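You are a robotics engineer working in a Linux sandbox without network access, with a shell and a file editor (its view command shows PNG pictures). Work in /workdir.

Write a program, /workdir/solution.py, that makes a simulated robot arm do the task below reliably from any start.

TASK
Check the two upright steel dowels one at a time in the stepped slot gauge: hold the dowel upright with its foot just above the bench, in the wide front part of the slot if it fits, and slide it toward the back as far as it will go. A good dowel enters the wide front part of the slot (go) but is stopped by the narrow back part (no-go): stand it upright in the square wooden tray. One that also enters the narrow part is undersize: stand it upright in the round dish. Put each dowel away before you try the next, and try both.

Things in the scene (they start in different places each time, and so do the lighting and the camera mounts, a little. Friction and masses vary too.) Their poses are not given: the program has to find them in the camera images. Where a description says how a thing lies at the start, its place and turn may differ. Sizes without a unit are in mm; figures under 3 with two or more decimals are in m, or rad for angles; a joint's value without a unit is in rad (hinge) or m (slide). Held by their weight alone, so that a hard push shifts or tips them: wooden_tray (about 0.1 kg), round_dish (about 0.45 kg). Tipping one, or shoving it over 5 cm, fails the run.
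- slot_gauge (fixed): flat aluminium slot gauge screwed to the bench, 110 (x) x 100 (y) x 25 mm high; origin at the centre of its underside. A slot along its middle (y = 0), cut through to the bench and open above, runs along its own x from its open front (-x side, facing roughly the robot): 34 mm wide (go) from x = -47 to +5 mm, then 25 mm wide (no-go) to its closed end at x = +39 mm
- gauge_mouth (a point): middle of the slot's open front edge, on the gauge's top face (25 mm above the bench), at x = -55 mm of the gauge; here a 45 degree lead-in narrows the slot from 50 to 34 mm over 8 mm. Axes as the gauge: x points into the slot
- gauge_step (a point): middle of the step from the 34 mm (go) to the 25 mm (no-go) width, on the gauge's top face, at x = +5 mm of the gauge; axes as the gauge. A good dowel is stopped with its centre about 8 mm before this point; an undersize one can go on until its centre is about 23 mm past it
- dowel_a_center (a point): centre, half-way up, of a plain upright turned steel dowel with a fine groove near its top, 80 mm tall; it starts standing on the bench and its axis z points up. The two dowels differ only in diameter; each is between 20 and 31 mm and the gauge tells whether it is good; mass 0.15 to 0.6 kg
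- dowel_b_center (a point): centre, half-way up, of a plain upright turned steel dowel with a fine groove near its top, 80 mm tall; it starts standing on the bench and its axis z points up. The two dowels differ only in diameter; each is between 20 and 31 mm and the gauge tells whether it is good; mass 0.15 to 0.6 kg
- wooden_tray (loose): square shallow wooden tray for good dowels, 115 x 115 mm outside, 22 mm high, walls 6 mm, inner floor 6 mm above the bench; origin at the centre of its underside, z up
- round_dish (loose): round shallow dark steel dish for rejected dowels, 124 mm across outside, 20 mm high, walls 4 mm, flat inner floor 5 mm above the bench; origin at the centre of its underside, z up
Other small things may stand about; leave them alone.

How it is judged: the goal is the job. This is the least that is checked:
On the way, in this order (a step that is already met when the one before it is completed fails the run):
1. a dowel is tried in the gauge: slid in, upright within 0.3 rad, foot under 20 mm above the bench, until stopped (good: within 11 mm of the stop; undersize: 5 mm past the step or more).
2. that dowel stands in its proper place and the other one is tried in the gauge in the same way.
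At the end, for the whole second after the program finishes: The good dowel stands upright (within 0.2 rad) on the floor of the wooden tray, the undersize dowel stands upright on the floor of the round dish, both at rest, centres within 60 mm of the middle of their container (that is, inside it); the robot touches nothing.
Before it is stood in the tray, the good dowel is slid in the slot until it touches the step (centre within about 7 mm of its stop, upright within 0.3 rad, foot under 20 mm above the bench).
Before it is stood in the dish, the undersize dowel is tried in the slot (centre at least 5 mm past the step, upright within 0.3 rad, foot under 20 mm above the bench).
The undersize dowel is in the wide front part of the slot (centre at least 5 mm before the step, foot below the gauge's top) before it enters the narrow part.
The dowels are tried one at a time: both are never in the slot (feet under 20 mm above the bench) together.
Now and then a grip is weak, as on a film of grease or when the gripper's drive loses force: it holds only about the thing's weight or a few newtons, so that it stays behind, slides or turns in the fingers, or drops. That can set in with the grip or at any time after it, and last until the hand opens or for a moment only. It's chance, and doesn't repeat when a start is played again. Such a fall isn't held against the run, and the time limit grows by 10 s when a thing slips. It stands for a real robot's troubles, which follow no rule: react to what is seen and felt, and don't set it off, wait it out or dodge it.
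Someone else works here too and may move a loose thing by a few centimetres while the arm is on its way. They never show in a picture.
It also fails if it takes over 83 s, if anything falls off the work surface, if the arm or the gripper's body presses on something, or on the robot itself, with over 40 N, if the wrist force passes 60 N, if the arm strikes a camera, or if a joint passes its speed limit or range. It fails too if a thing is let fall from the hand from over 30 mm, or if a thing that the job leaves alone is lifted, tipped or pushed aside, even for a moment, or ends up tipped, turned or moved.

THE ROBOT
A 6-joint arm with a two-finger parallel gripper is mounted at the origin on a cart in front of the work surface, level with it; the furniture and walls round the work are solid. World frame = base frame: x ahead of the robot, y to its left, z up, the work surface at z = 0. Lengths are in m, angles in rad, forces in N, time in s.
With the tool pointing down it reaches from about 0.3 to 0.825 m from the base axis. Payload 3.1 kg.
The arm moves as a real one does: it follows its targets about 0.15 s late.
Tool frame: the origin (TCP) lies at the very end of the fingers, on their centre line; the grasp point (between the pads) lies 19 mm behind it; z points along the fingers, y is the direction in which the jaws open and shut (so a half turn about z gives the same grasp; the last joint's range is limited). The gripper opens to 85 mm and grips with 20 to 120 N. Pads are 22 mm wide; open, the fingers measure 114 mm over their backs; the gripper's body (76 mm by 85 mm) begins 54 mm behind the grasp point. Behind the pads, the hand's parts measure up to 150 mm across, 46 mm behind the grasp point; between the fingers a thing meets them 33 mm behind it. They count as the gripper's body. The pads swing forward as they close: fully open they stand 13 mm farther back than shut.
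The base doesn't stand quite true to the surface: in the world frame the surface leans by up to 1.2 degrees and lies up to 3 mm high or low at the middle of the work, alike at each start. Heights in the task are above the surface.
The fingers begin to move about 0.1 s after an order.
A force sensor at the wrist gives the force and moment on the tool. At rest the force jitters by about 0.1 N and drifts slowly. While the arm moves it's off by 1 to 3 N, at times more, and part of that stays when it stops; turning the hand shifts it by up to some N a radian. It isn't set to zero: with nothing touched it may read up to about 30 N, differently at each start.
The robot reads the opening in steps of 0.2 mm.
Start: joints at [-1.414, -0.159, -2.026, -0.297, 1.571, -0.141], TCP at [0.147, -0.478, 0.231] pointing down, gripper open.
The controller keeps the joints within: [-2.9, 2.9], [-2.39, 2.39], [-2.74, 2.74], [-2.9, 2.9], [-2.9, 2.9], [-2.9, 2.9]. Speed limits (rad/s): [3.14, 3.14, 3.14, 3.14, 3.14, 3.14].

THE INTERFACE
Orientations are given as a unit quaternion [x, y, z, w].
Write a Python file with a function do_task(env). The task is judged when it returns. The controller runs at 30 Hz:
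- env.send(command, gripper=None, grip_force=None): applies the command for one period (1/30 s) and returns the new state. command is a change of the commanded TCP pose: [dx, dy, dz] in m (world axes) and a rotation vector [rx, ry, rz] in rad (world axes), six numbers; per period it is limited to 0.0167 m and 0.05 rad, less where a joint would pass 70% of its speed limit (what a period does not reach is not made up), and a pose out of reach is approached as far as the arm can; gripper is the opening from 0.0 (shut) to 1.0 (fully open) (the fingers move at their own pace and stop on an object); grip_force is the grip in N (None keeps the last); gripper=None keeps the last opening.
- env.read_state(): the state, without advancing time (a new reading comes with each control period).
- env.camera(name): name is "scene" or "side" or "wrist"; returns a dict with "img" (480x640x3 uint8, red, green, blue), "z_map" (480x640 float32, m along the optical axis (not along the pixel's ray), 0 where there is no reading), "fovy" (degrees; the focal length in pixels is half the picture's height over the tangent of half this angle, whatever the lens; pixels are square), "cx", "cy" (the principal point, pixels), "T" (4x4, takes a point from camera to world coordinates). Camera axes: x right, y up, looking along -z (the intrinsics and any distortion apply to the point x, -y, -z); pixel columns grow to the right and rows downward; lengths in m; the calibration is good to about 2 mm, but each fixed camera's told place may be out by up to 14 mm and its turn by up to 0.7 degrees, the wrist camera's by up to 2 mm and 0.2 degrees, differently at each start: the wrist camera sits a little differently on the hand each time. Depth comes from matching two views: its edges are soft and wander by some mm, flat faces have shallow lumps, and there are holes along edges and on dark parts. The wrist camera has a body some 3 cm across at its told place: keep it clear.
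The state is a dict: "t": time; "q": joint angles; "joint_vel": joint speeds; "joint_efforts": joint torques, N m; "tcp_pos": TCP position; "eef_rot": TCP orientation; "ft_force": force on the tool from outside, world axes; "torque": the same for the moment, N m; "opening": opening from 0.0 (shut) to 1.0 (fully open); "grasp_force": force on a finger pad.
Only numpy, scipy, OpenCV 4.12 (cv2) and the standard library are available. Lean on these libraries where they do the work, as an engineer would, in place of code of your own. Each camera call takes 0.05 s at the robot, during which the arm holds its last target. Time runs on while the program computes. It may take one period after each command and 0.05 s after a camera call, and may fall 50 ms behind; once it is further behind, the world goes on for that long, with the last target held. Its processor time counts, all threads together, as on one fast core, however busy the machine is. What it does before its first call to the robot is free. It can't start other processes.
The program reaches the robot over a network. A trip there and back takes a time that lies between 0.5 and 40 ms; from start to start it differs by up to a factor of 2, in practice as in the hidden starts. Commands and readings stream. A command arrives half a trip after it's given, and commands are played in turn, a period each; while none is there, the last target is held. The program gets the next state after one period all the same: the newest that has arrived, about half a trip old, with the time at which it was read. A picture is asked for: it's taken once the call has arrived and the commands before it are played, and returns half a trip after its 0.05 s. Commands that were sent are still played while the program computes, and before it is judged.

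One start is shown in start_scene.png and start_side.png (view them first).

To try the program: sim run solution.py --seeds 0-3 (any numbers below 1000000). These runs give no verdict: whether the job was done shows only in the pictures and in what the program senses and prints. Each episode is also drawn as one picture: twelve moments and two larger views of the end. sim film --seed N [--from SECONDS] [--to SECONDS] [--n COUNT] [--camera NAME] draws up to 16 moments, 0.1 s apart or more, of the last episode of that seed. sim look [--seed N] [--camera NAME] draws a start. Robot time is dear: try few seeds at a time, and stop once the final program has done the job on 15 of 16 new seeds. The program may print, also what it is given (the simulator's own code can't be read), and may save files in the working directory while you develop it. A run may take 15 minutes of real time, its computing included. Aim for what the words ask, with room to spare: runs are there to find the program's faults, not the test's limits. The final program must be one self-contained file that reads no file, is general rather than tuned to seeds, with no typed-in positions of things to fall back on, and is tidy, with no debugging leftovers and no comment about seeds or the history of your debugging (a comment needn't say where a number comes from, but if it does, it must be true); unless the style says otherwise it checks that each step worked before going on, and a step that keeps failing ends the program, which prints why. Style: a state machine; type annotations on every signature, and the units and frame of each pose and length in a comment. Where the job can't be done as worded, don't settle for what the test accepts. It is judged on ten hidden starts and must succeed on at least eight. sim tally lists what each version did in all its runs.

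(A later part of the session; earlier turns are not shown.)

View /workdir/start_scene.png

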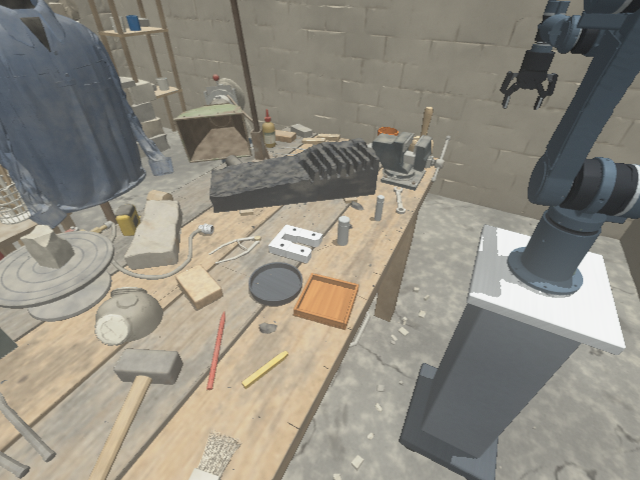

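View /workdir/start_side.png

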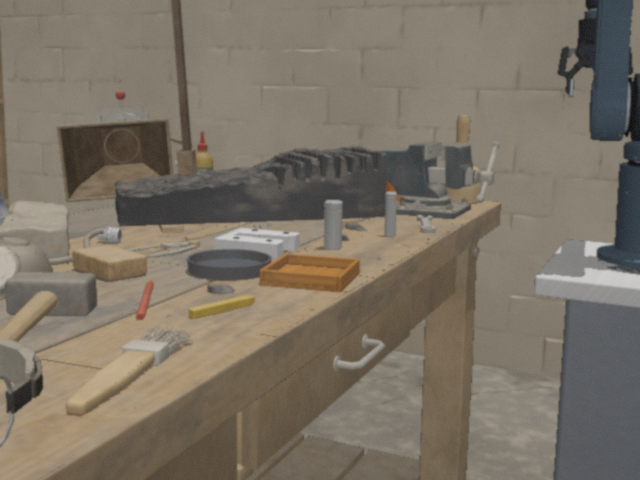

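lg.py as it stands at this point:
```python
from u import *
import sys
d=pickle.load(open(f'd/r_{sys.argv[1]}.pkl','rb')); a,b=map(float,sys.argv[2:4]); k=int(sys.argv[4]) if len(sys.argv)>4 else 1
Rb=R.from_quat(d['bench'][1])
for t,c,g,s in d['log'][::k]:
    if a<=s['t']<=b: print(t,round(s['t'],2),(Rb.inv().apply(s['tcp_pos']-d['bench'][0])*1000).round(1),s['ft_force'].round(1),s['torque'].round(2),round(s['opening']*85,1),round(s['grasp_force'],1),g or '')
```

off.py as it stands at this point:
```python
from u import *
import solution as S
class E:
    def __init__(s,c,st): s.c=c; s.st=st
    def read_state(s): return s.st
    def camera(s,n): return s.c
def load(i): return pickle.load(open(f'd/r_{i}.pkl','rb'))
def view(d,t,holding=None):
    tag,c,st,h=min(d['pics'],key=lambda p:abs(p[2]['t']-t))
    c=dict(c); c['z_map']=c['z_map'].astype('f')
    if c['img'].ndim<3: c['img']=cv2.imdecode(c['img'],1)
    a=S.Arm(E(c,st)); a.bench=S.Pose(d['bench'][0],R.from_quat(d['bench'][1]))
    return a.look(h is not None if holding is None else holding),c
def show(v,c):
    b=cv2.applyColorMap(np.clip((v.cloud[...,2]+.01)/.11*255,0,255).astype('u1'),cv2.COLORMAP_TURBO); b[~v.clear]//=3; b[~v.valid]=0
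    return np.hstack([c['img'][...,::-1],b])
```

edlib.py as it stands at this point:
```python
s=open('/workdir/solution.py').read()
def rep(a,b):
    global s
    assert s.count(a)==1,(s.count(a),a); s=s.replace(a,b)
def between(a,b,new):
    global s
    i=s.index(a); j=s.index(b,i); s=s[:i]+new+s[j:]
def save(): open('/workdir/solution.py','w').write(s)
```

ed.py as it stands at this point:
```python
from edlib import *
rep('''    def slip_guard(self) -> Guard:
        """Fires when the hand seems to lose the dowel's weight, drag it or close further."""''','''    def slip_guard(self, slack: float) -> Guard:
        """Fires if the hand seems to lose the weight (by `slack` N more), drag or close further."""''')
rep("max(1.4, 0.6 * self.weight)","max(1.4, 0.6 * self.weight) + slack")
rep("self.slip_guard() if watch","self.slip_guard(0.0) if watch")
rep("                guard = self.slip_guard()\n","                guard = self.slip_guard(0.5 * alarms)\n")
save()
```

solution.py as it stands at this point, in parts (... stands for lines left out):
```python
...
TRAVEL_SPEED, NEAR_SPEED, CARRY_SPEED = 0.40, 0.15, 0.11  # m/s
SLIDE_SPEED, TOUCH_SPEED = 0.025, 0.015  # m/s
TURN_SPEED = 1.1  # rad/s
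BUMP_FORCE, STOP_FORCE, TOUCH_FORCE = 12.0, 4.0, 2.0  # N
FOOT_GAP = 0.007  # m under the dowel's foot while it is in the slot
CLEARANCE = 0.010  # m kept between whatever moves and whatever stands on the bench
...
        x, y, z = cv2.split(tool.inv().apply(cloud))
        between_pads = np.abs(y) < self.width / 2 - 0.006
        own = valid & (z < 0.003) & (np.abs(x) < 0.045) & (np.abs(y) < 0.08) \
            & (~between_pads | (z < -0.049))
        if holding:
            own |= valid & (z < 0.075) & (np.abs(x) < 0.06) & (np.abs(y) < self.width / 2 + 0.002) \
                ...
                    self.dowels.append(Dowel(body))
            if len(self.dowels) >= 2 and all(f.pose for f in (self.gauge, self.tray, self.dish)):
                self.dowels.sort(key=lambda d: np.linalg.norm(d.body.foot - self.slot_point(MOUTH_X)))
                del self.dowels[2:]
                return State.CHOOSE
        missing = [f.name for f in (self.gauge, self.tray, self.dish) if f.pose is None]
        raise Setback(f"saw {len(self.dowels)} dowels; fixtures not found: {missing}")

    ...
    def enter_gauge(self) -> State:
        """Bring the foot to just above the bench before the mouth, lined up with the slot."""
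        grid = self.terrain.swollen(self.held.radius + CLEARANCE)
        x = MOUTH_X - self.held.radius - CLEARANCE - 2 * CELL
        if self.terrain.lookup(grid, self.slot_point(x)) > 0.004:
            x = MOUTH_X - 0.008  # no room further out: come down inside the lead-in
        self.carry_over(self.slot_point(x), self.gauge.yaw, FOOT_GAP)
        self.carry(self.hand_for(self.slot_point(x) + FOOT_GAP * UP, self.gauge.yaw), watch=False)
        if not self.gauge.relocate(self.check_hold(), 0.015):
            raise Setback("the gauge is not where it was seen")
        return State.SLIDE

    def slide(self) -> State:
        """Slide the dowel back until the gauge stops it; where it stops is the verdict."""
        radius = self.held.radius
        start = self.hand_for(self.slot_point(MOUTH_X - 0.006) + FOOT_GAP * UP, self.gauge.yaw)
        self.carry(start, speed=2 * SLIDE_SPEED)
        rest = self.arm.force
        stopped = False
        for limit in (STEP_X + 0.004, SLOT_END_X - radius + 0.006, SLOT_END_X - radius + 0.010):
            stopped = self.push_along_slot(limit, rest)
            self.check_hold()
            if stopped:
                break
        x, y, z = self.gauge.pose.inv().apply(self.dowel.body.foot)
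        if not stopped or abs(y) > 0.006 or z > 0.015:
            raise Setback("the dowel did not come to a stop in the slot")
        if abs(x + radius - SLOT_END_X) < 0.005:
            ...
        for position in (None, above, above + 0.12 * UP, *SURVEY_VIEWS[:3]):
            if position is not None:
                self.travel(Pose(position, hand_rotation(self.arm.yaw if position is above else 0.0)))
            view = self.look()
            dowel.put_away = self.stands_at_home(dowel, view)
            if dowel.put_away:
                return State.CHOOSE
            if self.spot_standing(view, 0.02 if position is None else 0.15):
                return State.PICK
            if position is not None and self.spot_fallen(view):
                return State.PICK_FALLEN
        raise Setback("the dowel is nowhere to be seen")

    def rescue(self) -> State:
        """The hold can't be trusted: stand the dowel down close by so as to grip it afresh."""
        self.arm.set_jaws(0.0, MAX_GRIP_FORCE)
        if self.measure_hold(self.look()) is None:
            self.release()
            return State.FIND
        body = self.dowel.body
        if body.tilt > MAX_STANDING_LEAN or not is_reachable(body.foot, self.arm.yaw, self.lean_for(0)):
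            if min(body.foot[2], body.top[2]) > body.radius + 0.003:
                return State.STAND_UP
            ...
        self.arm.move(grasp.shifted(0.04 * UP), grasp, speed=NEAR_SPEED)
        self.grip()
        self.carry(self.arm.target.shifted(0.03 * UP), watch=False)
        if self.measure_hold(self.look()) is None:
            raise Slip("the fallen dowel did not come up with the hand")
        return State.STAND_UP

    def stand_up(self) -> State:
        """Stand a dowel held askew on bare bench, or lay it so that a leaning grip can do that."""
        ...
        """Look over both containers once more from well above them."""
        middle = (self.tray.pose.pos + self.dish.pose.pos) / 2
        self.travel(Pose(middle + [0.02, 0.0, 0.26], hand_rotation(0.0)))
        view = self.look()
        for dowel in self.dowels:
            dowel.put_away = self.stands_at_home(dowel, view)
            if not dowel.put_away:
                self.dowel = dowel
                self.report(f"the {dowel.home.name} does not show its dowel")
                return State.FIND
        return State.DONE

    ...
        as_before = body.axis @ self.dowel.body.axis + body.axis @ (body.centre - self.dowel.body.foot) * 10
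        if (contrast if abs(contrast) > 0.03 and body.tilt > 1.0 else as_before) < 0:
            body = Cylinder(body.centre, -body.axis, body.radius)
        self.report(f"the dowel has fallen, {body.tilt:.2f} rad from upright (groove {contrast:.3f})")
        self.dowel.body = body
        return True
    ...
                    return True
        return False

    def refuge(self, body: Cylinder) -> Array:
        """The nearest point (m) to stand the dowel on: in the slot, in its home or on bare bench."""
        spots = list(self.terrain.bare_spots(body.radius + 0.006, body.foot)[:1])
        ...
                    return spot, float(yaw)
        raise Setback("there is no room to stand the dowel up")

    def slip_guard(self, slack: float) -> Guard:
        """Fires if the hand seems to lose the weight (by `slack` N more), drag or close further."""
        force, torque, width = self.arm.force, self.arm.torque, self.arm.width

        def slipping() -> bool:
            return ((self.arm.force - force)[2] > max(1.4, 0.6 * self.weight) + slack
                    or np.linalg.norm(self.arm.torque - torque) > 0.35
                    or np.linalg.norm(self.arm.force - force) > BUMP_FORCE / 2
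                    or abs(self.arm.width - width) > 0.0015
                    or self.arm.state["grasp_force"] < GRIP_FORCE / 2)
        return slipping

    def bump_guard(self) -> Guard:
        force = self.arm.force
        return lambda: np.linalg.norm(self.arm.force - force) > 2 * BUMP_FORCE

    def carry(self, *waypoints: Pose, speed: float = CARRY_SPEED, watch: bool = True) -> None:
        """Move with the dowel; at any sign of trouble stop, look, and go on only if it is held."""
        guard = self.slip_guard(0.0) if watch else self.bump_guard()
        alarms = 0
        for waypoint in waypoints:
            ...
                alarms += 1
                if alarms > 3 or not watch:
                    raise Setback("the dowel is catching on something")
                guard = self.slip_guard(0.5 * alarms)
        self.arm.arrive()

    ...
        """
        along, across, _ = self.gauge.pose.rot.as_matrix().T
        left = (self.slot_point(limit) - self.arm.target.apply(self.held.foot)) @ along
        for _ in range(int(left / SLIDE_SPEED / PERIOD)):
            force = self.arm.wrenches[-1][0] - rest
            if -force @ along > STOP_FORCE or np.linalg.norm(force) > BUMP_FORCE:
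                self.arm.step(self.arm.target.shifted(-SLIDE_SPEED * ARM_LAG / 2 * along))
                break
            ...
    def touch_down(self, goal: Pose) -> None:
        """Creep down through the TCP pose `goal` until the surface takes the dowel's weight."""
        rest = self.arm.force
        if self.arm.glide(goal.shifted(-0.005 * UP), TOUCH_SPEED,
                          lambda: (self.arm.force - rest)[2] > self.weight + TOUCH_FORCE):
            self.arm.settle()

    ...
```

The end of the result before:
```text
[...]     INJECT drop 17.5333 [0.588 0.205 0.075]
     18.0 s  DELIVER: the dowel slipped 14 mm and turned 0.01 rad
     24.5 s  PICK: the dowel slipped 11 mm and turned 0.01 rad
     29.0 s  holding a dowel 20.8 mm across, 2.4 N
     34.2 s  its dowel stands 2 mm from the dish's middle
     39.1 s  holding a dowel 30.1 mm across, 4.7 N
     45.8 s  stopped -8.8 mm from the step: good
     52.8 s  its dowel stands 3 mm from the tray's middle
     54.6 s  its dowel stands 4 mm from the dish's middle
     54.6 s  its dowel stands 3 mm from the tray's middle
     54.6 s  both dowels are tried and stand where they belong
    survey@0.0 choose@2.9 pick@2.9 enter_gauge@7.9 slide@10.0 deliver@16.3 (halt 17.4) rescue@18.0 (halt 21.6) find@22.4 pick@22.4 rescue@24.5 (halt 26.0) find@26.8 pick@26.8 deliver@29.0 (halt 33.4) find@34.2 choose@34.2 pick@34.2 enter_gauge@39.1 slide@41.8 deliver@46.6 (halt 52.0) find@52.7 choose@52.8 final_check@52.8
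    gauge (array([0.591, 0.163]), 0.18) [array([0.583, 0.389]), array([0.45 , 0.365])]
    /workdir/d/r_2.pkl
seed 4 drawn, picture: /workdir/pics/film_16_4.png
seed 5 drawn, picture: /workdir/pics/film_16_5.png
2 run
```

```bash
cd /workdir; python3 lg.py 0 40 46 5; python3 lg.py 2 23.5 26.5 4; python3 -c "
from off import *
d=load(0); T=[p[2]['t'] for p in d['pics'] if 40<p[2]['t']<46]; print(T)
a=[cv2.resize(show(*view(d,t)),None,fx=.6,fy=.6) for t in T]; a+=[a[0]*0]*(len(a)%2)
cv2.imwrite('m.png',np.vstack([np.hstack(a[i:i+2]) for i in range(0,len(a),2)]))"
```

View /workdir/m.png

View /workdir/pics/film_14_2.png

```text
pick 40.14 [466.9 224.2  39.1] [-0.3 -1.7 -6.7] [ 0.11 -0.03  0.01] 68.6 0.0 
pick 40.31 [466.8 224.2  38.9] [-0.3 -1.6 -6.7] [ 0.11 -0.02  0.01] 44.6 0.0 
pick 40.48 [466.9 224.1  39. ] [-1.3 -1.8 -1.7] [0.12 0.08 0.01] 19.8 44.1 
pick 40.64 [467.  224.2  39.1] [-0.2 -1.5 -5.9] [ 0.17 -0.08  0.  ] 19.3 68.9 
pick 40.81 [465.7 223.7  39.3] [-1.1 -1.5 -9.7] [0.07 0.03 0.01] 20.2 24.2 
pick 40.98 [464.8 223.5  46.4] [-0.2 -1.7 -8.7] [ 0.11 -0.02  0.01] 20.2 22.2 
pick 41.14 [464.6 223.5  48.3] [-0.2 -1.6 -8.8] [ 0.13 -0.01  0.01] 20.2 22.2 
pick 41.31 [465.4 223.6  49.4] [-0.1 -1.9 -8.7] [ 0.11 -0.03  0.01] 20.2 22.2 
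pick 41.48 [466.3 223.9  50.4] [-0.2 -1.5 -9.1] [ 0.12 -0.02  0.01] 20.2 22.2 
rescue 41.77 [466.7 224.1  50.8] [-0.3 -1.6 -9. ] [ 0.12 -0.02  0.  ] 20.2 22.2 
rescue 41.94 [466.9 224.4  50.6] [-0.2 -1.6 -8.2] [ 0.12 -0.02  0.  ] 20.2 22.2 
rescue 42.11 [467.4 225.3  45.2] [-0.4 -1.3 -9. ] [ 0.11 -0.02  0.  ] 20.2 22.2 
rescue 42.27 [467.5 225.5  43.3] [-0.2 -1.9 -8.4] [ 0.11 -0.01  0.  ] 20.2 22.2 
rescue 42.44 [467.4 225.5  42.7] [-0.2 -1.7 -8.5] [ 0.11 -0.02  0.01] 20.2 22.2 
rescue 42.61 [467.4 225.5  42.5] [-0.1 -1.8 -8.5] [ 0.1  -0.01  0.01] 20.2 22.2 
rescue 42.77 [467.6 225.5  41.6] [-0.4 -1.6 -8.5] [ 0.11 -0.01  0.01] 20.2 22.2 
rescue 42.94 [467.9 225.5  39.8] [ 0.  -1.9 -8.6] [ 0.12 -0.02  0.01] 20.2 22.2 
rescue 43.11 [468.9 225.6  38.4] [-1.3 -2.4 -3.8] [-0.05  0.08 -0.  ] 20.4 22.2 
rescue 43.27 [468.9 225.6  35.9] [-0.4 -2.6 -4.3] [-0.1   0.03  0.01] 20.4 22.2 
rescue 43.44 [468.  225.8  33.5] [ 0.6 -0.6 -4.6] [ 0.19 -0.13  0.01] 20.4 22.2 
rescue 43.61 [467.3 225.9  32.5] [ 0.7 -1.1 -4.2] [ 0.2  -0.17  0.  ] 20.4 22.2 
rescue 43.85 [466.9 225.9  32.1] [ 0.2 -1.3 -6.2] [ 0.12 -0.04  0.01] 21.6 0.0 
rescue 44.02 [466.4 225.4  31.5] [-0.1 -1.8 -6.5] [ 0.12 -0.02  0.01] 45.9 0.0 
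rescue 44.18 [466.5 225.3  31.5] [-0.1 -1.7 -6.4] [ 0.11 -0.02  0.01] 69.3 0.0 
find 44.35 [466.5 225.2  31.5] [-0.1 -1.6 -6.7] [ 0.12 -0.02  0.01] 70.0 0.0 {'gripper': 0.823529411764706, 'grip_force': 70.0}
find 44.58 [464.  224.2  34.1] [ -1.1  -1.2 -10.2] [ 0.1  -0.01  0.  ] 70.0 0.0 
find 44.75 [464.  224.3  76.3] [ 0.2 -0.6 -4.1] [ 0.12 -0.04  0.01] 70.0 0.0 
find 44.92 [471.6 226.4 113.6] [-1.7 -2.3 -6.8] [ 0.13 -0.   -0.01] 70.0 0.0 
find 45.08 [482.7 227.6 139.9] [ 0.2 -1.5 -6.5] [ 0.12 -0.04  0.01] 70.0 0.0 
find 45.25 [484.9 226.9 145. ] [-0.9 -1.7 -6.4] [ 0.11 -0.03  0.  ] 70.0 0.0 
find 45.42 [486.6 226.4 147.7] [-0.5 -1.4 -6.6] [ 0.12 -0.03  0.  ] 70.0 0.0 
find 45.58 [487.3 226.2 149. ] [-0.4 -1.7 -6.8] [ 0.12 -0.02  0.  ] 70.0 0.0 
pick 45.82 [487.7 226.2 149.6] [-0.3 -1.6 -6.7] [ 0.11 -0.03  0.01] 70.0 0.0 
pick 45.98 [487.9 226.2 145.6] [ 1.7 -1.8 -2.3] [ 0.13 -0.13  0.01] 70.0 0.0 
pick 23.61 [589.1 234.3  38. ] [ 0.7 -5.9 -1.2] [-0.39 -0.07  0.14] 24.4 0.0 
pick 23.74 [589.4 234.   38.2] [ 0.7 -6.5 -0.4] [-0.52 -0.06  0.14] 19.3 68.6 
pick 23.88 [589.3 234.2  38.2] [ 0.9 -6.1 -1.1] [-0.46 -0.1   0.14] 19.3 68.6 
pick 24.01 [588.1 234.1  39.2] [ 0.1 -6.1 -2.2] [-0.38 -0.07  0.13] 20.7 4.9 
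pick 24.14 [589.2 234.3  46.6] [ 1.1 -6.6 -1.3] [-0.44 -0.08  0.14] 20.7 4.1 
pick 24.27 [589.1 234.4  48.5] [ 0.8 -6.3 -1.4] [-0.47 -0.09  0.13] 20.7 3.9 
pick 24.41 [589.1 234.4  49.4] [ 0.9 -6.1 -1.5] [-0.46 -0.08  0.14] 20.7 3.8 
rescue 24.61 [589.2 234.4  49.9] [ 0.9 -6.1 -1.7] [-0.47 -0.08  0.13] 20.7 4.2 {'gripper': 0.0, 'grip_force': 120.0}
rescue 24.81 [589.  234.4  50. ] [ 0.9 -6.6 -1.7] [-0.51 -0.1   0.14] 20.7 4.4 
rescue 24.94 [589.7 234.8  52.2] [ 1.1 -5.6 -3.1] [-0.36 -0.07  0.13] 18.1 117.3 
rescue 25.07 [590.3 235.   53.5] [ 1.1 -5.6 -3.3] [-0.38 -0.09  0.13] 18.1 117.3 
rescue 25.21 [590.4 235.   53.7] [ 1.2 -6.  -3.3] [-0.39 -0.09  0.14] 18.1 117.3 
rescue 25.34 [590.5 235.   53.9] [ 1.  -5.8 -3.3] [-0.39 -0.09  0.13] 18.1 117.3 
rescue 25.48 [590.5 235.   53.9] [ 1.1 -5.8 -3.3] [-0.38 -0.09  0.13] 18.1 117.3 
rescue 25.61 [590.6 235.   53.9] [ 0.8 -5.8 -3.5] [-0.39 -0.07  0.14] 18.1 117.3 
rescue 25.74 [591.8 235.4  54. ] [ 1.  -5.7 -2.5] [-0.38 -0.09  0.14] 18.1 117.3 
rescue 25.88 [591.8 235.4  50.9] [ 1.1 -5.7 -2.8] [-0.38 -0.08  0.14] 18.1 117.3 
rescue 26.01 [593.3 235.8  50.7] [-2.  -6.8  9.6] [-0.6   0.64  0.13] 18.1 118.7 
rescue 26.21 [593.8 236.   50.7] [-1.3 -6.3  5.9] [-0.52  0.47  0.13] 18.1 118.7 {'gripper': 0.823529411764706, 'grip_force': 70.0}
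rescue 26.34 [593.4 235.8  49.9] [ 1.1 -5.5 -0.7] [-0.38 -0.08  0.13] 23.9 0.0 
rescue 26.48 [593.4 235.8  50. ] [ 1.  -5.8 -1.7] [-0.38 -0.06  0.12] 43.6 0.0 
[41.575, 41.675, 43.6417, 44.35, 45.6833]
```

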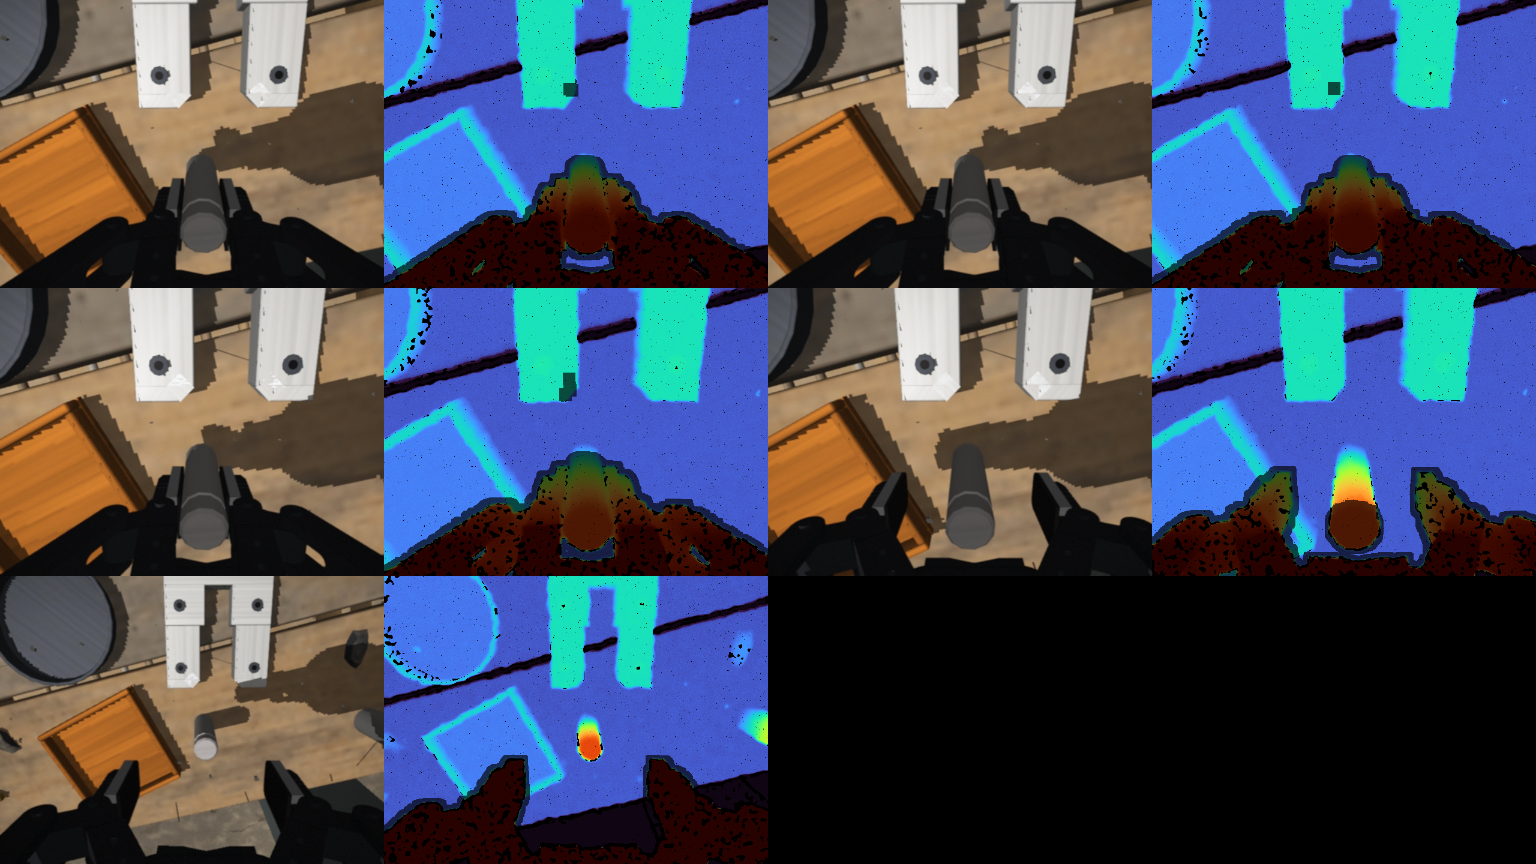

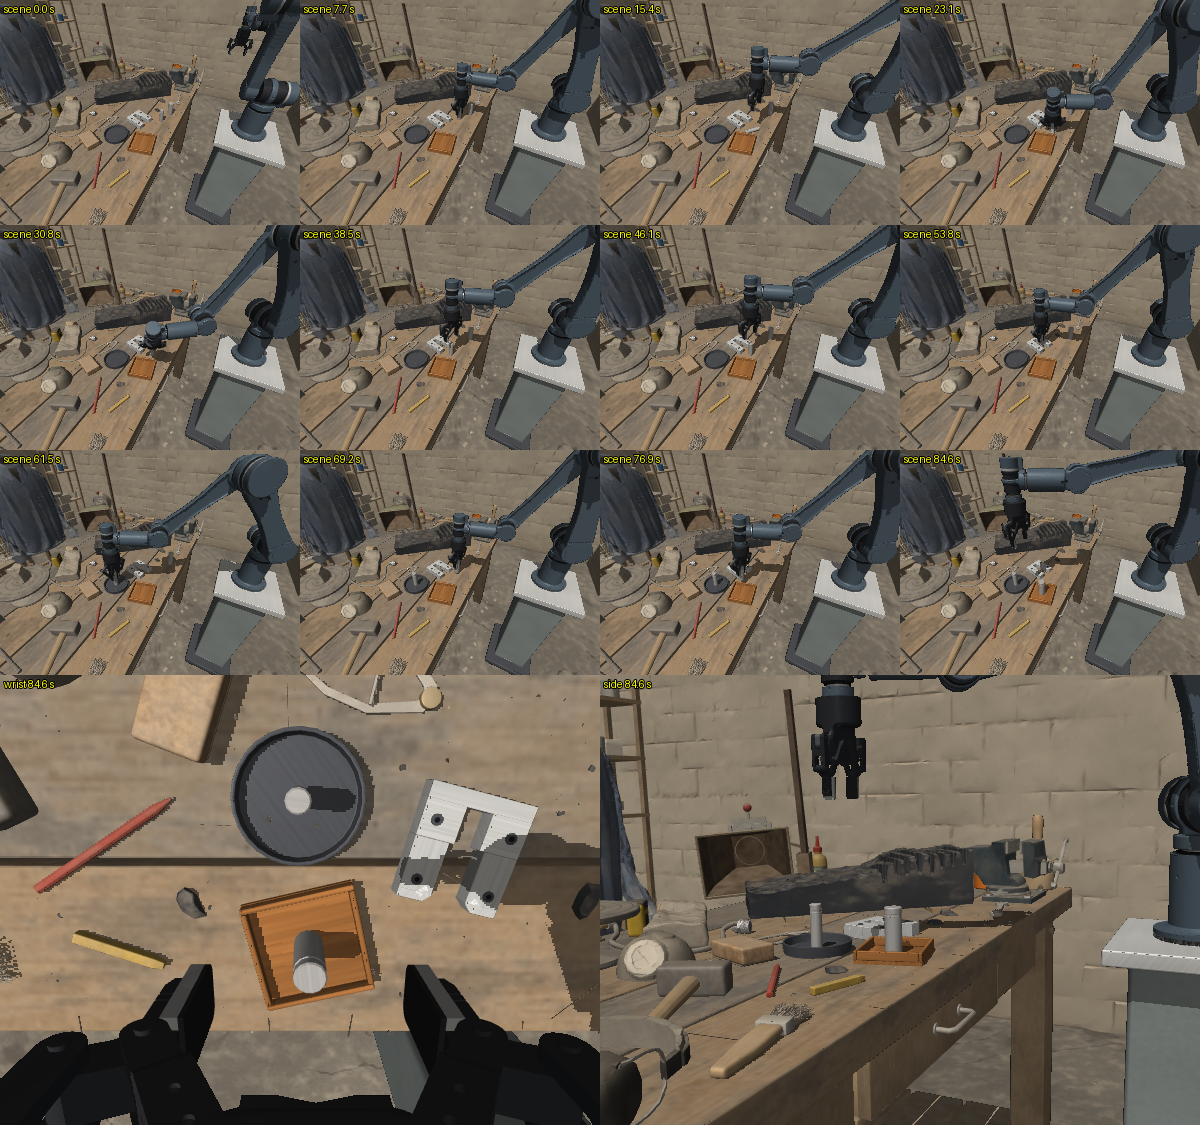

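```bash
cd /workdir; cat > ed.py <<'E'
from edlib import *
rep("(~between_pads | (z < -0.049))","(~between_pads | (z < -0.051))")
rep("goal.shifted(-0.005 * UP), TOUCH_SPEED","goal.shifted(-0.004 * UP), TOUCH_SPEED")
rep("> self.weight + TOUCH_FORCE","> TOUCH_FORCE")
rep("12.0, 4.0, 2.0","12.0, 4.0, 3.0")
between("        stopped = False\n","        x, y, z = self.gauge.pose.inv().apply(self.dowel.body.foot)\n        if not","""        x = MOUTH_X
        for _ in range(5):
            limit = STEP_X + 0.004 if x < STEP_X else SLOT_END_X - radius + 0.008
            stopped = self.push_along_slot(limit, rest)
            self.check_hold()
            x, y, z = self.gauge.pose.inv().apply(self.dowel.body.foot)
            if stopped:
                break
""")
rep("        x, y, z = self.gauge.pose.inv().apply(self.dowel.body.foot)\n        if not","        if not")
between("    def slip_guard(","    def bump_guard",'''    def slip_guard(self, slack: float) -> Guard:
        """Fires if the fingers close or weaken, or if the weight goes (by `slack` N more)."""
        force, width = self.arm.force, self.arm.width
        return lambda: ((self.arm.force - force)[2] > max(1.4, 0.6 * self.weight) + slack
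                        or abs(self.arm.width - width) > 0.001
                        or self.arm.state["grasp_force"] < GRIP_FORCE / 2)

    def carry_guard(self, slack: float) -> Guard:
        """Fires like the slip guard, and also if the dowel drags on something."""
        slipping, force, torque = self.slip_guard(slack), self.arm.force, self.arm.torque
        return lambda: (slipping() or np.linalg.norm(self.arm.torque - torque) > 0.35
                        or np.linalg.norm(self.arm.force - force) > BUMP_FORCE / 2)

''')
rep("self.slip_guard(0.0) if watch","self.carry_guard(0.0) if watch")
rep("guard = self.slip_guard(0.5 * alarms)","guard = self.carry_guard(0.5 * alarms)")
rep("        for _ in range(int(left / SLIDE_SPEED / PERIOD)):\n","        slipping = self.slip_guard(0.0)\n        for _ in range(int(left / SLIDE_SPEED / PERIOD)):\n")
rep("or np.linalg.norm(force) > BUMP_FORCE:","or np.linalg.norm(force) > BUMP_FORCE or slipping():")
rep('''        if self.measure_hold(self.look()) is None:
            self.release()
            return State.FIND
        body = self.dowel.body
''','''        view = self.look()
        held, body, home = self.measure_hold(view), self.dowel.body, self.dowel.home
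        if home is not None and np.linalg.norm(body.foot - home.pose.pos) < 0.1:
            home.relocate(view, 0.07)
        if held is None or self.is_supported(body := self.dowel.body):
            self.release()
            return State.FIND
''')
rep("        held, body, home = self.measure_hold(view), self.dowel.body, self.dowel.home\n","        held = self.measure_hold(view)\n        body, home = self.dowel.body, self.dowel.home\n")
rep("self.is_supported(body := self.dowel.body)","self.is_supported(body)")
rep('''    def refuge(''','''    def is_supported(self, body: Cylinder) -> bool:
        """Whether the dowel stands flat on something and would stay so if it were let go."""
        core = Cylinder(body.centre, body.axis, 0.6 * body.radius).outline()
        gaps = body.foot[2] - self.terrain.lookup(self.terrain.heights.clip(0), core[:8])
        return body.tilt < 0.06 and np.abs(gaps).max() < 0.003

    def refuge(''')
rep("                del self.dowels[2:]\n","                del self.dowels[2:]\n                self.background = self.terrain.heights.copy()\n")
rep(" rad from upright (groove {contrast:.3f})"," rad from upright")
save()
E
python3 ed.py; awk 'length>100{print FILENAME": "FNR}' solution.py | wc -l; sed -n '/^class State/,$p' solution.py
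```

```text
28
class State(Enum):
    SURVEY = auto()
    CHOOSE = auto()
    PICK = auto()
    ENTER_GAUGE = auto()
    SLIDE = auto()
    DELIVER = auto()
    FIND = auto()
    RESCUE = auto()
    PICK_FALLEN = auto()
    STAND_UP = auto()
    FINAL_CHECK = auto()
    DONE = auto()


@dataclass(eq=False)
class Dowel:
    """What is known of one dowel."""
    body: Cylinder  # bench frame, as last seen
    home: Fixture | None = None  # the container that the gauge has sent it to
    put_away: bool = False
    radius: float | None = None  # m, as measured by the fingers


class Job:
    """The state machine: each state is a method that returns the next state."""

    def __init__(self, env: Any) -> None:
        self.gauge = Fixture("gauge", gauge_heights, 0.0, 0.018, np.radians(np.arange(-80, 81, 8)))
        self.tray = Fixture("tray", tray_heights, TRAY_FLOOR, 0.006, np.radians(np.arange(0, 90, 6)))
        self.dish = Fixture("dish", dish_heights, DISH_FLOOR, 0.006, np.zeros(1))
        self.terrain = Terrain()
        self.dowels: list[Dowel] = []
        self.dowel: Dowel | None = None  # the one being worked on
        self.held: Cylinder | None = None  # tool frame; None while the hand is empty
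        self.weight = 0.0  # N, of the held dowel
        self.background = self.terrain.heights.copy()  # m, the terrain without the dowel in work
        self.arm = Arm(env)

    def run(self) -> None:
        state, trouble = State.SURVEY, "it makes no progress"
        visits: Counter[tuple[State, Dowel | None]] = Counter()
        while state is not State.DONE:
            visits[state, self.dowel] += 1
            if visits[state, self.dowel] > MAX_VISITS:
                self.report(f"giving up, {state.name} keeps coming round: {trouble}")
                return
            try:
                state = getattr(self, state.name.lower())()
            except Setback as setback:
                trouble = f"{state.name}: {setback}"
                self.report(trouble)
                if self.held is not None:
                    state = State.RESCUE
                elif state not in (State.SURVEY, State.FINAL_CHECK):
                    state = State.FIND
        self.report("both dowels are tried and stand where they belong")

    def report(self, text: str) -> None:
        print(f"{self.arm.state['t']:5.1f} s  {text}")

    # ------------------------------------------------------------ states

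    def survey(self) -> State:
        """Find the work surface, the three fixtures and both dowels."""
        for position in SURVEY_VIEWS:
            self.arm.move(Pose(position, hand_rotation(0.0)), speed=TRAVEL_SPEED)
            if not self.terrain.seen.any():
                self.arm.level(fit_bench(self.arm.look(holding=False).points))
            points = self.look().points
            for fixture in (self.gauge, self.tray, self.dish):
                if fixture.pose is None:
                    fixture.locate(points, position, 0.27, 0.75)
            for body in find_standing_dowels(points):
                if abs(body.foot[2]) < 0.006 and self.nearest_dowel(body.centre, 0.05) is None:
                    self.dowels.append(Dowel(body))
            if len(self.dowels) >= 2 and all(f.pose for f in (self.gauge, self.tray, self.dish)):
                self.dowels.sort(key=lambda d: np.linalg.norm(d.body.foot - self.slot_point(MOUTH_X)))
                del self.dowels[2:]
                self.background = self.terrain.heights.copy()
                return State.CHOOSE
        missing = [f.name for f in (self.gauge, self.tray, self.dish) if f.pose is None]
        raise Setback(f"saw {len(self.dowels)} dowels; fixtures not found: {missing}")

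    def choose(self) -> State:
        """Take the dowel nearer the gauge's mouth first, as it may stand in the other's way."""
        waiting = [dowel for dowel in self.dowels if not dowel.put_away]
        if not waiting:
            return State.FINAL_CHECK
        self.dowel = waiting[0]
        return State.PICK

    def pick(self) -> State:
        """Grip the standing dowel from above, looking again on the way in case it was moved."""
        self.arm.set_jaws(PICK_WIDTH)
        if not self.straddles(self.dowel.body):
            hover = (GRIP_DEPTH + HOVER_GAP) * UP
            self.travel(self.plan_pick().shifted(hover))
            for _ in range(3):
                if self.sight_dowel(0.08) < 0.006:
                    break
                self.arm.move(self.plan_pick().shifted(hover), speed=NEAR_SPEED)
        self.arm.move(self.plan_pick(self.arm.yaw), speed=NEAR_SPEED)
        if self.sight_dowel(0.015) > 0.002:
            self.arm.move(self.plan_pick(self.arm.yaw), speed=NEAR_SPEED)
        unloaded = self.arm.force
        self.grip()
        self.carry(self.arm.target.shifted(0.012 * UP), speed=CARRY_SPEED, watch=False)
        self.check_hold()
        self.weight = float((unloaded - self.arm.force)[2])
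        self.report(f"holding a dowel {2000 * self.held.radius:.1f} mm across, {self.weight:.1f} N")
        return State.ENTER_GAUGE if self.dowel.home is None else State.DELIVER

    def enter_gauge(self) -> State:
        """Bring the foot to just above the bench before the mouth, lined up with the slot."""
        grid = self.terrain.swollen(self.held.radius + CLEARANCE)
        x = MOUTH_X - self.held.radius - CLEARANCE - 2 * CELL
        if self.terrain.lookup(grid, self.slot_point(x)) > 0.004:
            x = MOUTH_X - 0.008  # no room further out: come down inside the lead-in
        self.carry_over(self.slot_point(x), self.gauge.yaw, FOOT_GAP)
        self.carry(self.hand_for(self.slot_point(x) + FOOT_GAP * UP, self.gauge.yaw), watch=False)
        if not self.gauge.relocate(self.check_hold(), 0.015):
            raise Setback("the gauge is not where it was seen")
        return State.SLIDE

    def slide(self) -> State:
        """Slide the dowel back until the gauge stops it; where it stops is the verdict."""
        radius = self.held.radius
        start = self.hand_for(self.slot_point(MOUTH_X - 0.006) + FOOT_GAP * UP, self.gauge.yaw)
        self.carry(start, speed=2 * SLIDE_SPEED)
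        rest = self.arm.force
        x = MOUTH_X
        for _ in range(5):
            limit = STEP_X + 0.004 if x < STEP_X else SLOT_END_X - radius + 0.008
            stopped = self.push_along_slot(limit, rest)
            self.check_hold()
            x, y, z = self.gauge.pose.inv().apply(self.dowel.body.foot)
            if stopped:
                break
        if not stopped or abs(y) > 0.006 or z > 0.015:
            raise Setback("the dowel did not come to a stop in the slot")
        if abs(x + radius - SLOT_END_X) < 0.005:
            self.dowel.home = self.dish
        elif 2 * radius > NO_GO_WIDTH - 0.0005 and STEP_X - 0.014 < x < STEP_X + 0.002:
            self.dowel.home = self.tray
        else:
            raise Setback(f"the dowel jammed {1000 * (x - STEP_X):+.0f} mm from the step")
        self.report(f"stopped {1000 * (x - STEP_X):+.1f} mm from the step: "
                    + ("good" if self.dowel.home is self.tray else "undersize"))
        free = self.hand_for(self.slot_point(x - 0.007) + FOOT_GAP * UP, self.gauge.yaw)
        self.carry(free, watch=False)
        return State.DELIVER

    def deliver(self) -> State:
        """Stand the dowel in the middle of its container, following the container if it moves."""
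        home = self.dowel.home
        for _ in range(4):
            aim = home.pose.pos
            self.carry_over(aim, self.arm.yaw, home.floor + 2 * CLEARANCE)
            if not home.relocate(self.check_hold(), 0.07):
                raise Setback(f"the {home.name} is not in view")
            if np.linalg.norm(home.pose.pos - aim) < 0.012:
                break
        self.set_down(home.pose.pos + home.floor * UP)
        return State.FIND

    def find(self) -> State:
        """With an empty hand, see where the dowel is and decide what it needs next."""
        dowel = self.dowel
        self.arm.set_jaws(PICK_WIDTH)
        above = dowel.body.centre * [1, 1, 0] + [0.02, 0.0, 0.15]
        for position in (None, above, above + 0.12 * UP, *SURVEY_VIEWS[:3]):
            if position is not None:
                self.travel(Pose(position, hand_rotation(self.arm.yaw if position is above else 0.0)))
            view = self.look()
            dowel.put_away = self.stands_at_home(dowel, view)
            if dowel.put_away:
                return State.CHOOSE
            if self.spot_standing(view, 0.02 if position is None else 0.15):
                return State.PICK
            if position is not None and self.spot_fallen(view):
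                return State.PICK_FALLEN
        raise Setback("the dowel is nowhere to be seen")

    def rescue(self) -> State:
        """The hold can't be trusted: stand the dowel down close by so as to grip it afresh."""
        self.arm.set_jaws(0.0, MAX_GRIP_FORCE)
        view = self.look()
        held = self.measure_hold(view)
        body, home = self.dowel.body, self.dowel.home
        if home is not None and np.linalg.norm(body.foot - home.pose.pos) < 0.1:
            home.relocate(view, 0.07)
        if held is None or self.is_supported(body):
            self.release()
            return State.FIND
        if body.tilt > MAX_STANDING_LEAN or not is_reachable(body.foot, self.arm.yaw, self.lean_for(0)):
            if min(body.foot[2], body.top[2]) > body.radius + 0.003:
                return State.STAND_UP
            self.release()
            return State.FIND
        spot = self.refuge(body)
        if np.linalg.norm((spot - body.foot)[:2]) > 0.004:
            self.carry_over(spot, self.arm.yaw, spot[2] + 0.003, watch=False)
        self.set_down(spot)
        return State.FIND

    def pick_fallen(self) -> State:
        """Grip a lying or leaning dowel across its middle."""
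        hover = self.plan_fallen_pick().shifted(0.06 * UP)
        width = 2 * self.dowel.radius + 0.024
        self.travel(Pose(hover.pos + 0.03 * UP, hand_rotation(azimuth(-hover.rot.apply([0, 1, 0])) - np.pi / 2)))
        if not self.spot_fallen(self.look()):
            raise Setback("the fallen dowel is not where it was")
        self.arm.set_jaws(width)
        grasp = self.plan_fallen_pick()
        self.arm.move(grasp.shifted(0.04 * UP), grasp, speed=NEAR_SPEED)
        self.grip()
        self.carry(self.arm.target.shifted(0.03 * UP), watch=False)
        if self.measure_hold(self.look()) is None:
            raise Slip("the fallen dowel did not come up with the hand")
        return State.STAND_UP

    def stand_up(self) -> State:
        """Stand a dowel held askew on bare bench, or lay it so that a leaning grip can do that."""
        stand = abs(self.lean_for(0)) < MAX_STANDING_LEAN
        spot, yaw = self.plan_stand_up(stand)
        if stand:
            self.carry_over(spot, yaw, 0.005, watch=False)
            self.set_down(spot)
        else:
            self.lay_down(spot, yaw)
        return State.FIND

    def final_check(self) -> State:
        """Look over both containers once more from well above them."""
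        middle = (self.tray.pose.pos + self.dish.pose.pos) / 2
        self.travel(Pose(middle + [0.02, 0.0, 0.26], hand_rotation(0.0)))
        view = self.look()
        for dowel in self.dowels:
            dowel.put_away = self.stands_at_home(dowel, view)
            if not dowel.put_away:
                self.dowel = dowel
                self.report(f"the {dowel.home.name} does not show its dowel")
                return State.FIND
        return State.DONE

    # ------------------------------------------------------------ seeing

    def look(self) -> View:
        view = self.arm.look(holding=self.held is not None)
        self.terrain.update(view.solid_points)
        self.remap_without(self.held.moved(view.tool) if self.held else None)
        return view

    def remap_without(self, body: Cylinder | None) -> None:
        """Take a dowel that is in the hand, or about to be, off the terrain; redraw the fixtures."""
        if body is not None:
            self.terrain.erase(body)
        for fixture in (self.gauge, self.tray, self.dish):
            if fixture.pose is not None:
                self.terrain.stamp(fixture)

    def nearest_dowel(self, point: Array, reach: float) -> Dowel | None:
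        """The known dowel nearest to `point` (m), if it is within `reach` m."""
        gaps = [np.linalg.norm((dowel.body.centre - point)[:2]) for dowel in self.dowels]
        return self.dowels[int(np.argmin(gaps))] if gaps and min(gaps) < reach else None

    def spot_standing(self, view: View, reach: float) -> bool:
        """Update the dowel's place if it is seen standing within `reach` m of where it was."""
        last = self.dowel.body.centre
        bodies = [body for body in find_standing_dowels(view.points)
                  if self.nearest_dowel(body.centre, reach) is self.dowel]
        if bodies:
            self.dowel.body = min(bodies, key=lambda body: np.linalg.norm(body.centre - last))
        return bool(bodies)

    def spot_fallen(self, view: View) -> bool:
        """Update the dowel's pose if it is seen lying or leaning."""
        if self.dowel.radius is None:
            self.dowel.radius = self.dowel.body.radius
        points = self.terrain.rises_over(self.background, view.solid_points)
        body = find_fallen_dowel(points[points[:, 2] < 0.11], self.dowel.radius)
        if body is None or body.tilt < 0.08:
            return False
        contrast = groove_contrast(view, body)
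        as_before = body.axis @ self.dowel.body.axis + body.axis @ (body.centre - self.dowel.body.foot) * 10
        if (contrast if abs(contrast) > 0.03 and body.tilt > 1.0 else as_before) < 0:
            body = Cylinder(body.centre, -body.axis, body.radius)
        self.report(f"the dowel has fallen, {body.tilt:.2f} rad from upright")
        self.dowel.body = body
        return True

    def sight_dowel(self, reach: float) -> float:
        """See the dowel standing within `reach` m of its last place; returns how far off (m)."""
        last = self.dowel.body.centre
        if not self.spot_standing(self.look(), reach):
            raise Setback("the dowel is not standing where it was")
        return float(np.linalg.norm((self.dowel.body.centre - last)[:2]))

    def stands_at_home(self, dowel: Dowel, view: View) -> bool:
        home = dowel.home
        if home is None:
            return False
        for body in find_standing_dowels(view.points):
            if np.linalg.norm((body.foot - home.pose.pos)[:2]) > 0.1:
                continue
            if home.relocate(view, 0.06):
                x, y, z = body.foot - home.pose.pos
                if np.hypot(x, y) < 0.045 and abs(z - home.floor) < 0.004:
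                    dowel.body = body
                    self.report(f"its dowel stands {1000 * np.hypot(x, y):.0f} mm from the {home.name}'s middle")
                    return True
        return False

    def is_supported(self, body: Cylinder) -> bool:
        """Whether the dowel stands flat on something and would stay so if it were let go."""
        core = Cylinder(body.centre, body.axis, 0.6 * body.radius).outline()
        gaps = body.foot[2] - self.terrain.lookup(self.terrain.heights.clip(0), core[:8])
        return body.tilt < 0.06 and np.abs(gaps).max() < 0.003

    def refuge(self, body: Cylinder) -> Array:
        """The nearest point (m) to stand the dowel on: in the slot, in its home or on bare bench."""
        spots = list(self.terrain.bare_spots(body.radius + 0.006, body.foot)[:1])
        x, y, z = self.gauge.pose.inv().apply(body.foot)
        if MOUTH_X - 0.025 < x < SLOT_END_X and abs(y) < 0.006 and z < GAUGE_HEIGHT:
            return self.slot_point(x - 0.002)
        if (home := self.dowel.home) is not None:
            offset = (body.foot - home.pose.pos) * [1, 1, 0]
            spots.append(home.pose.pos + home.floor * UP + offset / max(1.0, np.linalg.norm(offset) / 0.028))
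        if not spots:
            raise Setback("there is nowhere to stand the dowel")
        return min(spots, key=lambda spot: np.linalg.norm(spot - body.foot))

    def slot_point(self, x: float) -> Array:
        """The point (m) on the bench under the slot's centre line at `x` (m, gauge frame)."""
        return self.gauge.pose.apply([x, 0.0, 0.0])

    # ------------------------------------------------------------ the empty hand

    def plan_pick(self, yaw: float | None = None) -> Pose:
        """The grasp of the standing dowel; if no `yaw` is given, one that leaves the hand room."""
        body = self.dowel.body
        position = body.top - GRIP_DEPTH * UP
        if yaw is None:
            self.remap_without(body)
            grid, outline = self.terrain.swollen(0.006), hand_outline(PICK_WIDTH)
            yaws = self.gauge.yaw + np.array([0, 0.4, -0.4, 0.8, -0.8, 1.2, -1.2, 1.57])
            yaw = max(yaws, key=lambda angle: min(0.006, self.terrain.gap(
                grid, Pose(position, hand_rotation(angle)).apply(outline))))
        return Pose(position, hand_rotation(yaw))

    def straddles(self, body: Cylinder) -> bool:
        """Whether the open fingers are already upright round `body`."""
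        local = body.moved(self.arm.pose.inv())
        return np.linalg.norm(local.top[:2]) < 0.015 and local.top[2] < 0 and local.axis[2] < -0.98

    def plan_fallen_pick(self) -> Pose:
        """The clear grasp of a fallen dowel that leaves the least lean for standing it up."""
        body = self.dowel.body
        self.remap_without(body)
        grid, outline = self.terrain.swollen(CELL), hand_outline(2 * body.radius + 0.024)
        best, least_cost = None, np.inf
        for side, lean, along, depth in product((1, -1), np.linspace(0, MAX_GRASP_LEAN, 5),
                                                (0.0, 0.012, 0.024, -0.012, -0.024), (0.014, 0.008, 0.003, -0.002)):
            cost = (max(body.tilt - lean, lean) + 8 * abs(along) - 20 * depth + 0.01 * (side < 0))
            yaw = azimuth(side * body.axis)
            if cost >= least_cost or not is_reachable(body.centre, yaw, side * lean):
                continue
            rot = hand_rotation(yaw, side * lean)
            grasp = Pose(body.centre + along * body.axis + depth * rot.apply(UP), rot)
            hand = grasp.apply(outline)
            if self.terrain.gap(grid, hand) > 0.001 and body.distance(hand).min() > 0.003:
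                best, least_cost = grasp, cost
        if best is None:
            raise Setback("the fingers have no room round the fallen dowel")
        return best

    def travel(self, goal: Pose) -> None:
        """Take the empty hand to `goal`: up out of what it is among, then over what lies between."""
        start = self.arm.target
        path = [start.at_height(max(start.pos[2], DOWEL_LENGTH + HOVER_GAP)), goal]
        lift = 0.018 - self.path_gap(path, hand_outline(MAX_WIDTH), self.terrain.swollen(2 * CLEARANCE))
        if lift > 0:
            path = [pose.shifted(lift * UP) for pose in path] + [goal]
        self.arm.move(*path, speed=TRAVEL_SPEED)

    def path_gap(self, path: list[Pose], outline: Array, grid: Array) -> float:
        """The least height (m) of `outline` (tool frame) over `grid` along a path of TCP poses."""
        gaps = []
        for start, goal in zip(path, path[1:]):
            count = 4 + int(np.linalg.norm(goal.pos - start.pos) / 0.012)
            gaps += [self.terrain.gap(grid, start.toward(goal, share).apply(outline))
                     for share in np.linspace(0, 1, count)]
        return min(gaps)

    # ------------------------------------------------------------ the loaded hand

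    def grip(self) -> None:
        """Close on the dowel and note how it sits in the hand."""
        self.arm.work_jaws(0.0)
        if not 0.017 < self.arm.width < GO_WIDTH:
            self.arm.work_jaws(PICK_WIDTH)
            raise Setback("the fingers did not close on a dowel")
        body = self.dowel.body.moved(self.arm.pose.inv())
        self.dowel.radius = self.arm.gripped_size / 2
        self.held = Cylinder(body.centre * [1, 0, 1], body.axis, self.dowel.radius)
        self.remap_without(self.dowel.body)
        self.background = self.terrain.heights.copy()

    def release(self, width: float = PICK_WIDTH) -> None:
        """Open the pads to `width` m."""
        self.arm.work_jaws(width)
        self.held = None

    def measure_hold(self, view: View) -> Cylinder | None:
        """Update how the dowel sits in the hand (tool frame); None if it is no longer there."""
        if abs(self.arm.gripped_size - 2 * self.held.radius) > 0.006:
            return None
        held = find_held_dowel(view, self.held)
        if held is not None:
            self.held, self.dowel.body = held, held.moved(view.tool)
            self.remap_without(self.dowel.body)
        return held

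    def check_hold(self) -> View:
        """Take a picture and make sure that the dowel sits in the hand as it did."""
        before = self.held
        self.dowel.body = before.moved(self.arm.pose)
        view = self.look()
        now = self.measure_hold(view)
        if now is None:
            raise Slip("the dowel has left the fingers")
        shift, swing = np.linalg.norm(now.centre - before.centre), angle_between(now.axis, before.axis)
        if shift > 0.005 or swing > 0.08:
            raise Slip(f"the dowel slipped {1000 * shift:.0f} mm and turned {swing:.2f} rad")
        if self.arm.state["grasp_force"] < GRIP_FORCE / 2:
            raise Slip("the grip has lost its force")
        return view

    def lean_for(self, tilt: float) -> float:
        """The hand's lean (rad) that tilts the held dowel's top `tilt` rad toward the camera."""
        x, _, z = self.held.axis
        return float(tilt - np.arctan2(x, -z))

    def hand_for(self, foot: Array, yaw: float) -> Pose:
        """The TCP pose that has the held dowel upright with its foot at `foot` (m)."""
        rot = hand_rotation(yaw, self.lean_for(0))
        return Pose(foot - rot.apply(self.held.foot), rot)

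    def hand_for_lying(self, spot: Array, yaw: float) -> Pose:
        """The TCP pose that has the held dowel lying with its middle on `spot` (m)."""
        rot = hand_rotation(yaw, self.lean_for(np.copysign(np.pi / 2, self.held.axis[0])))
        return Pose(spot + self.held.radius * UP - rot.apply(self.held.centre), rot)

    def plan_stand_up(self, stand: bool) -> tuple[Array, float]:
        """A bare spot (m) and a yaw (rad) across the arm at which the leaning hand has room."""
        grid, outline = self.terrain.swollen(CLEARANCE), hand_outline(PICK_WIDTH)
        spots = self.terrain.bare_spots(0.03 if stand else 0.045, self.dowel.body.centre)
        spots = spots[np.abs(np.linalg.norm(spots, axis=1) - 0.55) < 0.15]
        for spot in spots[:4000:20]:
            yaws = sorted(azimuth(spot) + np.array([-1, 1]) * np.pi / 2, key=lambda yaw: abs(yaw - self.arm.yaw))
            for yaw in yaws:
                if stand:
                    poses = [self.hand_for(spot, yaw)]
                else:
                    poses = [Pose(spot + 0.012 * UP, hand_rotation(yaw, np.copysign(MAX_GRASP_LEAN, self.held.axis[0])))]
                if self.terrain.gap(grid, poses[0].apply(outline)) > 0.002:
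                    return spot, float(yaw)
        raise Setback("there is no room to stand the dowel up")

    def slip_guard(self, slack: float) -> Guard:
        """Fires if the fingers close or weaken, or if the weight goes (by `slack` N more)."""
        force, width = self.arm.force, self.arm.width
        return lambda: ((self.arm.force - force)[2] > max(1.4, 0.6 * self.weight) + slack
                        or abs(self.arm.width - width) > 0.001
                        or self.arm.state["grasp_force"] < GRIP_FORCE / 2)

    def carry_guard(self, slack: float) -> Guard:
        """Fires like the slip guard, and also if the dowel drags on something."""
        slipping, force, torque = self.slip_guard(slack), self.arm.force, self.arm.torque
        return lambda: (slipping() or np.linalg.norm(self.arm.torque - torque) > 0.35
                        or np.linalg.norm(self.arm.force - force) > BUMP_FORCE / 2)

    def bump_guard(self) -> Guard:
        force = self.arm.force
        return lambda: np.linalg.norm(self.arm.force - force) > 2 * BUMP_FORCE

    def carry(self, *waypoints: Pose, speed: float = CARRY_SPEED, watch: bool = True) -> None:
        """Move with the dowel; at any sign of trouble stop, look, and go on only if it is held."""
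        guard = self.carry_guard(0.0) if watch else self.bump_guard()
        alarms = 0
        for waypoint in waypoints:
            while not self.arm.glide(waypoint, speed, guard):
                self.check_hold()
                alarms += 1
                if alarms > 3 or not watch:
                    raise Setback("the dowel is catching on something")
                guard = self.carry_guard(0.5 * alarms)
        self.arm.arrive()

    def carry_over(self, spot: Array, yaw: float, least_height: float, watch: bool = True) -> None:
        """Bring the dowel, upright, to `least_height` m or more above the bench at `spot` (m)."""
        self.carry(*self.route(self.hand_for(spot * [1, 1, 0] + least_height * UP, yaw)), watch=watch)

    def route(self, goal: Pose) -> list[Pose]:
        """Level TCP waypoints to `goal` or above it, low and clear, so a slip is a short fall."""
        here = self.arm.target
        start = here.at_height(goal.pos[2])
        outline = np.vstack([hand_outline(self.arm.width), self.held.outline()])
        grid = self.terrain.swollen(CLEARANCE)
        across = np.cross(UP, goal.pos - start.pos)
        best, least_cost = [], np.inf
        for bend in (0.0, 0.25, -0.25, 0.5, -0.5):
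            middle = [start.toward(goal, 0.5).shifted(bend * across)] if bend else []
            route = [start, *middle, goal]
            lift = max(0.0, CLEARANCE - self.path_gap(route, outline, grid))
            if lift + 0.06 * abs(bend) < least_cost:
                best, least_cost = [pose.shifted(lift * UP) for pose in route], lift + 0.06 * abs(bend)
            if least_cost < 0.04:
                break
        return best

    def push_along_slot(self, limit: float, rest: Array) -> bool:
        """Slide the foot toward `limit` (m, gauge x), yielding sideways; True if it is stopped.

        `rest` is the force reading (N) with the dowel hanging free.
        """
        along, across, _ = self.gauge.pose.rot.as_matrix().T
        left = (self.slot_point(limit) - self.arm.target.apply(self.held.foot)) @ along
        slipping = self.slip_guard(0.0)
        for _ in range(int(left / SLIDE_SPEED / PERIOD)):
            force = self.arm.wrenches[-1][0] - rest
            if -force @ along > STOP_FORCE or np.linalg.norm(force) > BUMP_FORCE or slipping():
                self.arm.step(self.arm.target.shifted(-SLIDE_SPEED * ARM_LAG / 2 * along))
                break
            side = (self.arm.force - rest) @ across
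            give = 0.001 * (side - np.clip(side, -1.5, 1.5))  # m/s
            self.arm.step(self.arm.target.shifted(PERIOD * (SLIDE_SPEED * along + give * across)))
        self.arm.settle()
        return bool((rest - self.arm.force) @ along > STOP_FORCE)

    def touch_down(self, goal: Pose) -> None:
        """Creep down through the TCP pose `goal` until the surface takes the dowel's weight."""
        rest = self.arm.force
        if self.arm.glide(goal.shifted(-0.004 * UP), TOUCH_SPEED,
                          lambda: (self.arm.force - rest)[2] > TOUCH_FORCE):
            self.arm.settle()

    def set_down(self, spot: Array) -> None:
        """Lower the foot onto `spot` (m) until the surface takes the weight, then let go."""
        yaw = self.arm.yaw
        self.carry(self.hand_for(spot + 0.005 * UP, yaw), speed=CARRY_SPEED / 2, watch=False)
        self.touch_down(self.hand_for(spot, yaw))
        if self.measure_hold(self.look()) is not None:
            body = self.dowel.body
            if body.tilt > 0.1 or abs(body.foot[2] - spot[2]) > 0.004:
                raise Setback("the dowel is not standing flat")
        self.release()

    def lay_down(self, spot: Array, yaw: float) -> None:
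        """Lay the dowel on its side on `spot` (m) and let go."""
        goal = self.hand_for_lying(spot, yaw)
        self.carry(*self.route(goal), goal.shifted(0.004 * UP), watch=False)
        self.touch_down(goal)
        self.dowel.body = self.held.moved(self.arm.pose)
        self.release(2 * self.held.radius + 0.024)


def do_task(env: Any) -> None:
    cv2.setNumThreads(1)
    Job(env).run()
```

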